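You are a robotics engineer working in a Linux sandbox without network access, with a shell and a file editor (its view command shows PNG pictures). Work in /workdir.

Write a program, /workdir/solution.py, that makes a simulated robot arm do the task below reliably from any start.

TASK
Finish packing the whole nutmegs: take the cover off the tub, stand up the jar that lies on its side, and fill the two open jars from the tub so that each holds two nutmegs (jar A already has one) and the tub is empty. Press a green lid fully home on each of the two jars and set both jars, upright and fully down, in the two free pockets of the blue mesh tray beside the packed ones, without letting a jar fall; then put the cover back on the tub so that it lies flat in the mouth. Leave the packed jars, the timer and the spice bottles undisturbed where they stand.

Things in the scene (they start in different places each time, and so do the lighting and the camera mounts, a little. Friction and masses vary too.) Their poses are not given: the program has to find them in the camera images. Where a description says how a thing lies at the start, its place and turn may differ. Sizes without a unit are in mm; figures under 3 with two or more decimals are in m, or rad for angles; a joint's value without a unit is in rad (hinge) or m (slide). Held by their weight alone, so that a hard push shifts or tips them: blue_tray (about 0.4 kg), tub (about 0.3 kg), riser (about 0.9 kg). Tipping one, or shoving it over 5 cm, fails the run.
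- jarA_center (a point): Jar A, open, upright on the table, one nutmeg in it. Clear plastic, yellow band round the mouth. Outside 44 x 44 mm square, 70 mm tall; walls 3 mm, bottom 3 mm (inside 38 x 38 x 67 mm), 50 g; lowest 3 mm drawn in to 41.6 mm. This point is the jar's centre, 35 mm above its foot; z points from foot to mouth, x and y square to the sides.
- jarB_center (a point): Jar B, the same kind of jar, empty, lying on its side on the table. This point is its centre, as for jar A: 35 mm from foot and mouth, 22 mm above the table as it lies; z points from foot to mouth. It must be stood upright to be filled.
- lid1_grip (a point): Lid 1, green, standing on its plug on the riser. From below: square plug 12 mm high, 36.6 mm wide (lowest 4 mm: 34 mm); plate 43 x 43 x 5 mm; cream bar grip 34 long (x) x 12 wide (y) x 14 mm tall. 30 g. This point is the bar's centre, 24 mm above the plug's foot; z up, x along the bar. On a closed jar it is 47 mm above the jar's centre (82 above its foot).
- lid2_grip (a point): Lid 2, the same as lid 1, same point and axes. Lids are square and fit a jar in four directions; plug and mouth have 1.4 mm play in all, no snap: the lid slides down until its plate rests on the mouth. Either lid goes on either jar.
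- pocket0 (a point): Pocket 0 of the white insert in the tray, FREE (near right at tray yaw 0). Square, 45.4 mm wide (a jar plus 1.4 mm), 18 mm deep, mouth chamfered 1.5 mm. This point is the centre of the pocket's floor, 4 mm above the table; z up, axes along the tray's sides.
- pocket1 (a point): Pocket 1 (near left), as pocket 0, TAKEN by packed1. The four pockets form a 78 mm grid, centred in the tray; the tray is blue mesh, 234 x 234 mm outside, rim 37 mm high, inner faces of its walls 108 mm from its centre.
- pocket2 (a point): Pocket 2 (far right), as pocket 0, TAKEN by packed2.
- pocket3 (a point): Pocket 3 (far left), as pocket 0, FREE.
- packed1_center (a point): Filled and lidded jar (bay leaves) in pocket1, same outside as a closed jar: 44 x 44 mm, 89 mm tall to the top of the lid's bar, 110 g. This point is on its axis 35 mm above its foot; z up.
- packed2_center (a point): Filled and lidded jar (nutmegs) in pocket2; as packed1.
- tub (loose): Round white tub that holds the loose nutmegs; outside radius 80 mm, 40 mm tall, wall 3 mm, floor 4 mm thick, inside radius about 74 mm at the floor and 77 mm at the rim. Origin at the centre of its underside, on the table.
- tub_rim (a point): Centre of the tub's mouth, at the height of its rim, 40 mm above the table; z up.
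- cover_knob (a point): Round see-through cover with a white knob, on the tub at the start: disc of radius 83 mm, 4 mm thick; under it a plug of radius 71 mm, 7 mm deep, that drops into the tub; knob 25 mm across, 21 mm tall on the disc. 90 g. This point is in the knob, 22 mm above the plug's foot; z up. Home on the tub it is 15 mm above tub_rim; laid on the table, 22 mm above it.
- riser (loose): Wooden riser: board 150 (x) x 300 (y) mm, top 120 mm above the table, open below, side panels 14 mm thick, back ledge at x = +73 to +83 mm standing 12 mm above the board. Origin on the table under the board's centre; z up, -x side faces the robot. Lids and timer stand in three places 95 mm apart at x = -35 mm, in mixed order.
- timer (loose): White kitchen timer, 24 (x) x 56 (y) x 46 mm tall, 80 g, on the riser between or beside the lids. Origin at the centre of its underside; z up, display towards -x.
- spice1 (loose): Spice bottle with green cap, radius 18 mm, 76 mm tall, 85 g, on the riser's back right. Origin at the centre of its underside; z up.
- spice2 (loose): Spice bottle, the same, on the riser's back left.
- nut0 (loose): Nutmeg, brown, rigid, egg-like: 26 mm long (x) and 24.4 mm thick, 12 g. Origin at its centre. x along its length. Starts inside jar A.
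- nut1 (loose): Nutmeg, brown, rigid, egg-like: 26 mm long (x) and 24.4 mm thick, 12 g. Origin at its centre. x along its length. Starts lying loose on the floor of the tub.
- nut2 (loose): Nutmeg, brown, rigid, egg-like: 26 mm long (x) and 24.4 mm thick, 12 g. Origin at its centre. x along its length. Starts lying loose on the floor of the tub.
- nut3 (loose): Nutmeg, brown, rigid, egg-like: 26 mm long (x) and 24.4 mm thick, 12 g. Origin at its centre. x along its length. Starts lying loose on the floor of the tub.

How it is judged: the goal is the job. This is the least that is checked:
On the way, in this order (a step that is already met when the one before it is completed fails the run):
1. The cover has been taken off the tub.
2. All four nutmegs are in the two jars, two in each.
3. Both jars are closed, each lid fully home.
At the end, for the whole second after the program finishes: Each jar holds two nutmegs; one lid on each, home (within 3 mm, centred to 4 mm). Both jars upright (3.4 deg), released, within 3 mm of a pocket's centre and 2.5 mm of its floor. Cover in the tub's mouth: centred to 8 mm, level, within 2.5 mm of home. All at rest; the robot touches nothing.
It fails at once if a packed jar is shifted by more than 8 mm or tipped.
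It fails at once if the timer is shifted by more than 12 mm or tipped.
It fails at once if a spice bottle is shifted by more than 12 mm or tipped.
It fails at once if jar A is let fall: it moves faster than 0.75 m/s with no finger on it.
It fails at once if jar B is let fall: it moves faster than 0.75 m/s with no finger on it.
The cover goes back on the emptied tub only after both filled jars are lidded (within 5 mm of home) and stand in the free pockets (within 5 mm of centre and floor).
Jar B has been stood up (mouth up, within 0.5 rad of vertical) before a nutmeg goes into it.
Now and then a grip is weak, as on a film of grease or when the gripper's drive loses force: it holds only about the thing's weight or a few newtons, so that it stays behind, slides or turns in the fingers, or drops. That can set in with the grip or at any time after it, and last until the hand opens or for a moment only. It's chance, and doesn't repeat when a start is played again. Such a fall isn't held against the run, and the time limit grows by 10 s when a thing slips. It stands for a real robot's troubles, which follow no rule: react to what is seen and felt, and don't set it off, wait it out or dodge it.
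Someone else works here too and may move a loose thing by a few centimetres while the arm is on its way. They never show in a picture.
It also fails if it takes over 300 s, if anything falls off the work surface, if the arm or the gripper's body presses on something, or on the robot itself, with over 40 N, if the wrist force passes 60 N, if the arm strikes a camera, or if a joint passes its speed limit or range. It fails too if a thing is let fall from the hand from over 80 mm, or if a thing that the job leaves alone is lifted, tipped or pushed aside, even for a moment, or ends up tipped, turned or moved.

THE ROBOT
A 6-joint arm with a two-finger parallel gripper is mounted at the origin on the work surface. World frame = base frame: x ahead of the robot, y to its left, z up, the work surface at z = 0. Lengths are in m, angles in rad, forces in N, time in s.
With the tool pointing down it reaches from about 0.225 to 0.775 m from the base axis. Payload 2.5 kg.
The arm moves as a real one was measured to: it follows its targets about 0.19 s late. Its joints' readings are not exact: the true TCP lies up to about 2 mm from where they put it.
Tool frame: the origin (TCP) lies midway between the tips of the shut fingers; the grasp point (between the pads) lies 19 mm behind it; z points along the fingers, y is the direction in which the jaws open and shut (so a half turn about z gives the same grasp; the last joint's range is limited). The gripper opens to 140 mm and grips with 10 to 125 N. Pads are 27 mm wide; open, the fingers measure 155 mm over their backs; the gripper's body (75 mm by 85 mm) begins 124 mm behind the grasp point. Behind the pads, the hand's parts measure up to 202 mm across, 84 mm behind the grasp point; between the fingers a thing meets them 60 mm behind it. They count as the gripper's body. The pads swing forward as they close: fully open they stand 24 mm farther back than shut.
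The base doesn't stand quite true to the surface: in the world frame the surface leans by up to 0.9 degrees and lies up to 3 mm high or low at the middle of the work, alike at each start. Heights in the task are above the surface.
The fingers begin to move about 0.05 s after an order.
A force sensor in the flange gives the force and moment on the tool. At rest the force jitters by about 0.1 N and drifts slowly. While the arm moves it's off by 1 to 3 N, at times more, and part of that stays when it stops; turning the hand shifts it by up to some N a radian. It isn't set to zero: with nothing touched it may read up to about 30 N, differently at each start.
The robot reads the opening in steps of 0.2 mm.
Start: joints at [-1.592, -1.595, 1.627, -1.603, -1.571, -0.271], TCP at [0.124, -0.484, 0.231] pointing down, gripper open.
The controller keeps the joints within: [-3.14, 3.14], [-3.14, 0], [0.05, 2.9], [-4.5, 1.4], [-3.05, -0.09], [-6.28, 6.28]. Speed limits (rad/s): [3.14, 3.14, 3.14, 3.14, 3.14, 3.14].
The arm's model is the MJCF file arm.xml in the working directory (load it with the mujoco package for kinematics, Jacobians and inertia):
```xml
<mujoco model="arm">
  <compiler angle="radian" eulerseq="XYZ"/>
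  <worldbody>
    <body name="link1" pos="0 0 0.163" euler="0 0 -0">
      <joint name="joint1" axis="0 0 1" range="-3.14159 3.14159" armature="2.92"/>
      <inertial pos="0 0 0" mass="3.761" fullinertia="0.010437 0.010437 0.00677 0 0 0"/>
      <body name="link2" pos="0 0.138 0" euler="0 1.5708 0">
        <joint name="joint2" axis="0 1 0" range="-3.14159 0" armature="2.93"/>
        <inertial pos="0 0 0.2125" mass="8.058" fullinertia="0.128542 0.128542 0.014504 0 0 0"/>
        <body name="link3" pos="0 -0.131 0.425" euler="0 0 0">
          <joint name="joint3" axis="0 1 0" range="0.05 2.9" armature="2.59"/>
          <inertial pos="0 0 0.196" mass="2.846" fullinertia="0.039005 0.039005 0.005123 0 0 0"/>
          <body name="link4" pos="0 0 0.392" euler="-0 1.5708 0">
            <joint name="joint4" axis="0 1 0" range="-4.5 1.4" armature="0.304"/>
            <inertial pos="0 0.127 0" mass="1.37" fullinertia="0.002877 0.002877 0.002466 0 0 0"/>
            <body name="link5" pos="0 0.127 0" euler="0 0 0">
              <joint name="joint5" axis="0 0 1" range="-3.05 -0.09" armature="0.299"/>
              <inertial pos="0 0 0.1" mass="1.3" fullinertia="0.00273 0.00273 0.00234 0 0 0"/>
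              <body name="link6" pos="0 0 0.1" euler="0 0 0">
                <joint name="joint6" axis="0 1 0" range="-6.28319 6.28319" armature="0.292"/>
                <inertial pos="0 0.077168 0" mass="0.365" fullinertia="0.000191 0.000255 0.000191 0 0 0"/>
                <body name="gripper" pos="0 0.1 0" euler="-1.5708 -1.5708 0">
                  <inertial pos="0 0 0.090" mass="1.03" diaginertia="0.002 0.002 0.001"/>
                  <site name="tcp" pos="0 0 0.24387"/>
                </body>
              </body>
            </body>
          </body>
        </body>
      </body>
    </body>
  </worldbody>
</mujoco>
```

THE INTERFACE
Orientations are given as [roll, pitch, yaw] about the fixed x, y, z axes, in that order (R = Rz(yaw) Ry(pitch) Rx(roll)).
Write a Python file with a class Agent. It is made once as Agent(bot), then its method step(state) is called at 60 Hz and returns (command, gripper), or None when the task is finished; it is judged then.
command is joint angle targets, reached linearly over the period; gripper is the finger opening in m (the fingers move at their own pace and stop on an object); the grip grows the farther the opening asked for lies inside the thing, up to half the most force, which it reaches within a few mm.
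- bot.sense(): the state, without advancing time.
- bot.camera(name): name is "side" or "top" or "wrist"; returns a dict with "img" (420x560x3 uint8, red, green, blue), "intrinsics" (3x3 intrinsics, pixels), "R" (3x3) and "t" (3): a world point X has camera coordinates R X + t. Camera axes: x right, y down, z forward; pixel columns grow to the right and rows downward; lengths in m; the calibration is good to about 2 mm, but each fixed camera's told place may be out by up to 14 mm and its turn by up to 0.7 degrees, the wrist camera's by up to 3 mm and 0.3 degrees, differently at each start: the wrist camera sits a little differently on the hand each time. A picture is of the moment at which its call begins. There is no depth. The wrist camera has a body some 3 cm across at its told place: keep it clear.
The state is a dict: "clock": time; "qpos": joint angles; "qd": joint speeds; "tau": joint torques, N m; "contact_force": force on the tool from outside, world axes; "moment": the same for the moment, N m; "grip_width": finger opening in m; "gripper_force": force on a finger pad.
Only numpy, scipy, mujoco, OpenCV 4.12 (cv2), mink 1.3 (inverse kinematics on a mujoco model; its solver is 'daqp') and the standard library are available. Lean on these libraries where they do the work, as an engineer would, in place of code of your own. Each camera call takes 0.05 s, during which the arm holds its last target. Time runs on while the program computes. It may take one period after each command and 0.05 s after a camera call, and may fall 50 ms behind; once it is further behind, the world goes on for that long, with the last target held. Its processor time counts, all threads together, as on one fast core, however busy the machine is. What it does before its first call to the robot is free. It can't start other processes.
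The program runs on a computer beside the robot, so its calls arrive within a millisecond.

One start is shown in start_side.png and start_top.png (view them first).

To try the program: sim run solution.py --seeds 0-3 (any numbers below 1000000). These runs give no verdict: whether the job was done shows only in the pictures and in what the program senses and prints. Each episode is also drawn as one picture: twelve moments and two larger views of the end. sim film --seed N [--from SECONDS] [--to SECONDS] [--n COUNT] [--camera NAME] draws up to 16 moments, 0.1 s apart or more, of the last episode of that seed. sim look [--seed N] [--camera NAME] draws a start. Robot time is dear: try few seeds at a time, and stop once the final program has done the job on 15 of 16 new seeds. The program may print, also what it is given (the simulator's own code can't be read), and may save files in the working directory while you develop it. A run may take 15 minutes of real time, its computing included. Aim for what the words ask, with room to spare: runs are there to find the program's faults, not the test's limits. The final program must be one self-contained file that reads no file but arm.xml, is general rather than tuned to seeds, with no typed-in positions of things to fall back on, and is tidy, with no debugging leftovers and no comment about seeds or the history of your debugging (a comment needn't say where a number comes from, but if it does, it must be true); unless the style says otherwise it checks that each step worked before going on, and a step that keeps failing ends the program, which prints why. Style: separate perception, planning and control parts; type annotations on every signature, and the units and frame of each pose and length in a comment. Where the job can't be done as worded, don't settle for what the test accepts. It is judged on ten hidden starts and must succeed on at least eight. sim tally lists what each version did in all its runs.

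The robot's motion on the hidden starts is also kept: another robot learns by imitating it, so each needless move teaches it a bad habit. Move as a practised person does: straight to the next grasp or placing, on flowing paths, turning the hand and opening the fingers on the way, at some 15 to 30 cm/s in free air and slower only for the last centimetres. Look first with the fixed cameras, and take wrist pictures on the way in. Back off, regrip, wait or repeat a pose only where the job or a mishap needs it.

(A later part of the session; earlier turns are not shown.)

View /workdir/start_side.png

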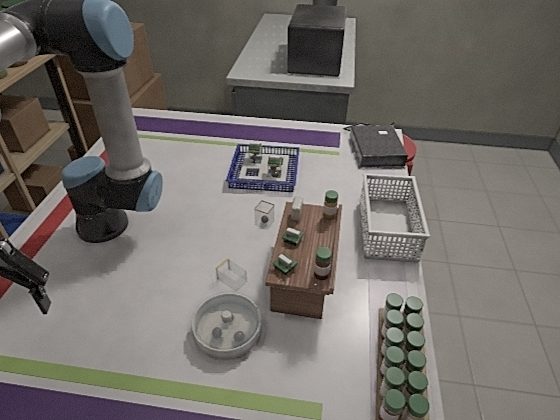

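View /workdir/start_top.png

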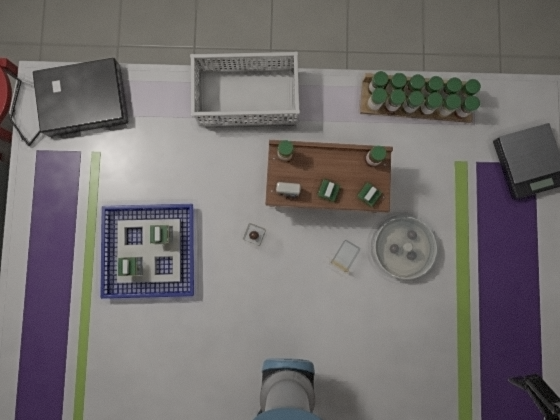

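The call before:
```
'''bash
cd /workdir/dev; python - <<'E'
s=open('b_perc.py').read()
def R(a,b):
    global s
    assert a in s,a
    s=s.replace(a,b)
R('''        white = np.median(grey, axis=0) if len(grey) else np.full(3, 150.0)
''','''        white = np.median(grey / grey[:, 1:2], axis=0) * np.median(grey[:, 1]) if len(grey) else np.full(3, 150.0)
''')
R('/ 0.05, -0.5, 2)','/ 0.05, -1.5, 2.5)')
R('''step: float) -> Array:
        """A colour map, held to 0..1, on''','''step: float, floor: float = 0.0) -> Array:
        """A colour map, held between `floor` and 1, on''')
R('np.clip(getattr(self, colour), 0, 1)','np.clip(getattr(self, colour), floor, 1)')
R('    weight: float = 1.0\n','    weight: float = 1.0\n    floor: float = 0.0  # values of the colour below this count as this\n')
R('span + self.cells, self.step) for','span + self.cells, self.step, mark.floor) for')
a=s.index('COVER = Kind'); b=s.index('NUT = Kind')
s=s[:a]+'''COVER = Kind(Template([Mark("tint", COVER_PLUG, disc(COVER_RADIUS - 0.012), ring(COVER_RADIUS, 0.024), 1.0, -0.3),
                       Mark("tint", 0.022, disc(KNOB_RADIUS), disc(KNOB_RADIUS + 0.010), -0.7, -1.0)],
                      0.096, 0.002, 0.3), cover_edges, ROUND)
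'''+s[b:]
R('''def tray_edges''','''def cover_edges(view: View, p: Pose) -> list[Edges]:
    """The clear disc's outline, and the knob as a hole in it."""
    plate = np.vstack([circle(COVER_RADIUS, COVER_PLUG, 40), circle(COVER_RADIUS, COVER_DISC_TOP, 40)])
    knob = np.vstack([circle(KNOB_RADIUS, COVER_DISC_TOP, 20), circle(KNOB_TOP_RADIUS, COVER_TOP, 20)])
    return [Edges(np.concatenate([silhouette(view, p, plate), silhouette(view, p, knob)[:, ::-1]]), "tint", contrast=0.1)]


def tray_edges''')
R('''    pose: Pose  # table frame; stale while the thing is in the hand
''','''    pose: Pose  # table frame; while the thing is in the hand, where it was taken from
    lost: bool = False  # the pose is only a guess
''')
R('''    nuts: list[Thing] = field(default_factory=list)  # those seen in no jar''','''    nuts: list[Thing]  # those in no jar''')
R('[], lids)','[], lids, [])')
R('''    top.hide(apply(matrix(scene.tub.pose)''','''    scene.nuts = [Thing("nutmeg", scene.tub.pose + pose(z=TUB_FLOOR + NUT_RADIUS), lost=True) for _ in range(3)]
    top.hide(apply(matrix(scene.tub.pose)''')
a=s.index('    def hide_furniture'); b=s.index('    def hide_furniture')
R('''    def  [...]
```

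```text
[ 0.2624 -0.3876  0.      0.      0.    ] [ 0.2627 -0.3872  0.0002  0.1098  0.    ] 0.672495 (np.float64(-0.45), np.int64(71), 83, np.float64(0.4673570876799365))
[ 0.2624 -0.3875  0.      0.      0.    ] [ 0.2627 -0.3872  0.0002  0.1098  0.    ] 1.0658808 (np.float64(-0.74), np.int64(77), 85, np.float64(0.30754772448192))
[ 0.2624 -0.3874  0.      0.      0.    ] [ 0.2627 -0.3872  0.0002  0.1098  0.    ] 1.0468097 (np.float64(-0.75), np.int64(76), 84, np.float64(0.32806487561824876))
[ 0.2622 -0.3875  0.      0.      0.    ] [ 0.2627 -0.3872  0.0002  0.1098  0.    ] 1.0249603 (np.float64(-0.59), np.int64(81), 97, np.float64(0.449187754857882))
[ 0.4223 -0.2675  0.033   0.      0.    ] [ 0.4227 -0.2672  0.      0.      0.    ] 1.185781 (np.float64(-0.6), np.int64(81), 94, np.float64(0.29982405208785673))
[ 0.4228 -0.2674  0.033   0.      0.    ] [ 0.4227 -0.2672  0.      0.      0.    ] 1.2444845 (np.float64(-0.87), np.int64(89), 105, np.float64(0.28678349244503243))
seed 2: ran (53.93 s, 0.17 s of it while the program computed)
  peaks (forces smoothed over 0.04 s; joint_speed as a share of its limit): {'wrist_N': 6.67, 'joint_speed': 0.5}; upsets: ['jarB was moved 19 mm at 2.2 s']
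  printed:
    LOG dev/logs/79757683.pkl
       0.0 s  take the cover off
       look 113 [-12.1  -4.4   0.    0.    0. ]
       look 26 [0.5 0.  0.  0.  0. ]
       grip 23.4 21.2
       touch [-0.   0.   0.2  0.   0.1]
       5.0 s  look into the tub
       5.0 s  stand jar B up
       look 111 [ 15.6  -8.3   0.  -28.3   0. ]
       look 27 [-0.8 -0.8  0.   4.7  0. ]
       grip 43.0 38.0
       look 38 [0. 0. 0. 0. 0.]
       touch [-0.   0.  -1.3 -0.   0.1]
      11.0 s  put a nutmeg into jar B
       look 112 [-0.1  2.5  0.   0.   0. ]
       look 27 [ 0.6 -0.9  0.   0.   0. ]
       grip 22.9 14.7
       look 115 [ 0.2 -0.1  0.   0.   0. ]
       look 27 [ 0.4 -0.2  0.   0.   0. ]
      14.8 s  put a nutmeg into jar A
       brown 0.75
       look 112 [ 0.5 -0.9  0.   0.   0. ]
       look 27 [-0.6  0.6  0.   0.   0. ]
       grip 23.6 33.6
       look 113 [0.3 0.3 0.  0.  0. ]
       look 26 [0.7 0.1 0.  0.  0. ]
      19.0 s  put a nutmeg into jar B
       brown 0.8333333333333334
       look 112 [-0.4 -0.6  0.   0.   0. ]
       look 27 [0.5 0.7 0.  0.  0. ]
       grip 23.8 40.4
       look 115 False
       look 115 [0. 0. 0. 0. 0.]
       look 72 [ 0.1 -0.1  0.   0.   0. ]
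       look 27 [-0.1  0.2  0.   0.   0. ]
      23.3 s  close jar B
       brown 0.8333333333333334
       look 112 [-0.2  1.4  0.  41.5  0. ]
       look 26 [ 0.3 -0.4  0.  -1.1  0. ]
       grip 10.5 24.1
       look 65 [ 0.  -0.6  0.  -3.4  0. ]
       look 30 [ 0.   0.3  0.  -1.9  0. ]
       touch [ 0. -0.  0. -0. -0.]
      28.4 s  set jar B in the tray
       grip 42.9 34.5
       look 112 [ 0.8  1.   0.  10.6  0. ]
       look 27 [ 0.2 -0.7  0.   3.1  0. ]
       touch [-0.1  0.   0.9  0.   0.2]
      33.8 s  close jar A
       in pocket [-0.0196  0.0656  0.      0.6345 -0.    ]
       look 111 [0.  1.2 0.  8.4 0. ]
       look 28 [-0.2  0.8  0.   3.3  0. ]
       grip 10.5 24.1
       look 64 [ -0.   -0.4   0.  -17.5   0. ]
       look 30 [ 0.1  0.   0.  -2.1  0. ]
       touch [ 0.  -0.  -0.  -0.1 -0. ]
      40.8 s  set jar A in the tray
       grip 42.9 34.5
       look 113 [-1.4  0.8  0.  -1.8  0. ]
       look 27 [0.2 0.4 0.  3.8 0. ]
       touch [ 0.1 -0.   0.6 -0.  -0.2]
      45.2 s  put the cover back
       in pocket [-0.0231 -0.2014  0.      7.7932 -0.    ]
       look 111 [ 0.1 -1.9  0.   0.   0. ]
       look 27 [-0.4  0.6  0.   0.   0. ]
       grip 23.4 21.3
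       look 113 [0.6 1.8 0.  0.  0. ]
       look 28 [ 0.3 -0.4  0.   0.   0. ]
       touch [-0.1  0.1 -0.3 -0.   0.2]
      52.0 s  withdraw
      52.6 s  done
seed 3: ran (46.39 s, 0.17 s of it while the program computed)
  peaks (forces smoothed over 0.04 s; joint_speed as a share of its limit): {'wrist_N': 13.96, 'joint_speed': 0.57}; upsets: ['jarB was moved 25 mm at 6.3 s']
  printed:
    LOG dev/logs/74930148.pkl
       0.0 s  take the cover off
       look 114 [-3.2  8.3  0.   0.   0. ]
       look 26 [0.7 0.6 0.  0.  0. ]
       grip 23.4 21.2
       touch [-0.   0.   0.2 -0.   0. ]
       4.9 s  look into the tub
       5.0 s  stand jar B up
       look 114 [-13.2  20.    0.  -87.7   0. ]
       look 27 [-0.1 -0.2  0.  17.7  0. ]
       grip 43.0 38.2
       look 39 [0. 0. 0. 0. 0.]
       touch [-0.   0.  -0.1 -0.1  0. ]
      11.0 s  put a nutmeg into jar B
       look 114 False
       look 114 [0. 0. 0. 0. 0.]
       look 71 False
       look 71 [0. 0. 0. 0. 0.]
       look 28 [2.1 2.4 0.  0.  0. ]
       grip 23.8 40.9
       look 114 [-1.  -0.5  0.   0.   0. ]
       look 27 [0.5 0.5 0.  0.  0. ]
      16.0 s  put a nutmeg into jar A
       brown 0.7916666666666666
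       look 115 False
       look 115 [0. 0. 0. 0. 0.]
       look 72 False
       look 72 [0. 0. 0. 0. 0.]
       look 26 [2.  2.1 0.  0.  0. ]
       grip 23.6 34.3
       look 112 [-0.9 -0.8  0.   0.   0. ]
       look 26 [0.3 0.3 0.  0.  0. ]
      20.5 s  put a nutmeg into jar B
       brown 0.875
       look 114 False
       look 114 [0. 0. 0. 0. 0.]
       look 71 False
       look 71 [0. 0. 0. 0. 0.]
       look 26 [0.4 0.2 0.  0.  0. ]
       grip 23.8 41.1
       look 113 [-0.6 -0.5  0.   0.   0. ]
       look 27 [0.5 0.4 0.  0.  0. ]
      24.9 s  close jar B
       brown 0.9166666666666666
       look 111 [  2.2   0.8   0.  -60.7   0. ]
       look 26 [  0.5  -0.3   0.  -11.9   0. ]
       grip 10.5 24.1
       look 62 [ 0.  -0.1  0.  -2.9  0. ]
       look 30 [-0.1  0.1  0.   0.9  0. ]
       touch [ 0.  -0.  -0.1 -0.   0. ]
      30.0 s  set jar B in the tray
       grip 42.9 34.5
       look 112 [ 3.   0.8  0.  24.8  0. ]
       look 26 [ 0.1 -0.2  0.  -1.3  0. ]
       touch [ 0.  -0.   0.5 -0.1 -0. ]
      34.7 s  close jar A
       in pocket [-0.1403 -0.2799  0.      2.9862 -0.    ]
       look 114 [1.5 0.8 0.  4.6 0. ]
       look 25 [-0.3 -0.7  0.   0.7  0. ]
       grip 10.5 24.1
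       look 62 [ 0.1 -0.2  0.  -5.3  0. ]
       look 30 [-0.   0.3  0.  -1.9  0. ]
       touch [ 0.  -0.  -0.1 -0.  -0. ]
      41.1 s  set jar A in the tray
       grip 42.9 34.5
       look 114 [-0.8 -0.   0.  -0.8  0. ]
       look 27 False
      43.8 s    the tray is not where it was
      44.2 s  find the tray
      44.2 s  set jar A in the tray
       look 10 [-0.1  0.1  0.  -0.6  0. ]
       touch [-0.2 -0.3 15.1 -0.7  0.1]
      45.0 s    jar A caught 15 mm above its seat
      45.0 s  set jar A in the tray
      45.0 s    the hand bumped into something
      45.0 s  set jar A in the tray
      45.0 s    the hand bumped into something
      45.1 s  set jar A in the tray
      45.1 s    the hand bumped into something
      45.1 s  set jar A in the tray
      45.1 s    the hand bumped into something
      45.1 s  giving up: could not set jar A in the tray in 6 tries, the last because the hand bumped into something
seed 2 drawn, picture: /workdir/pics/film_38_2.png
seed 3 drawn, picture: /workdir/pics/film_38_3.png
2 run
```

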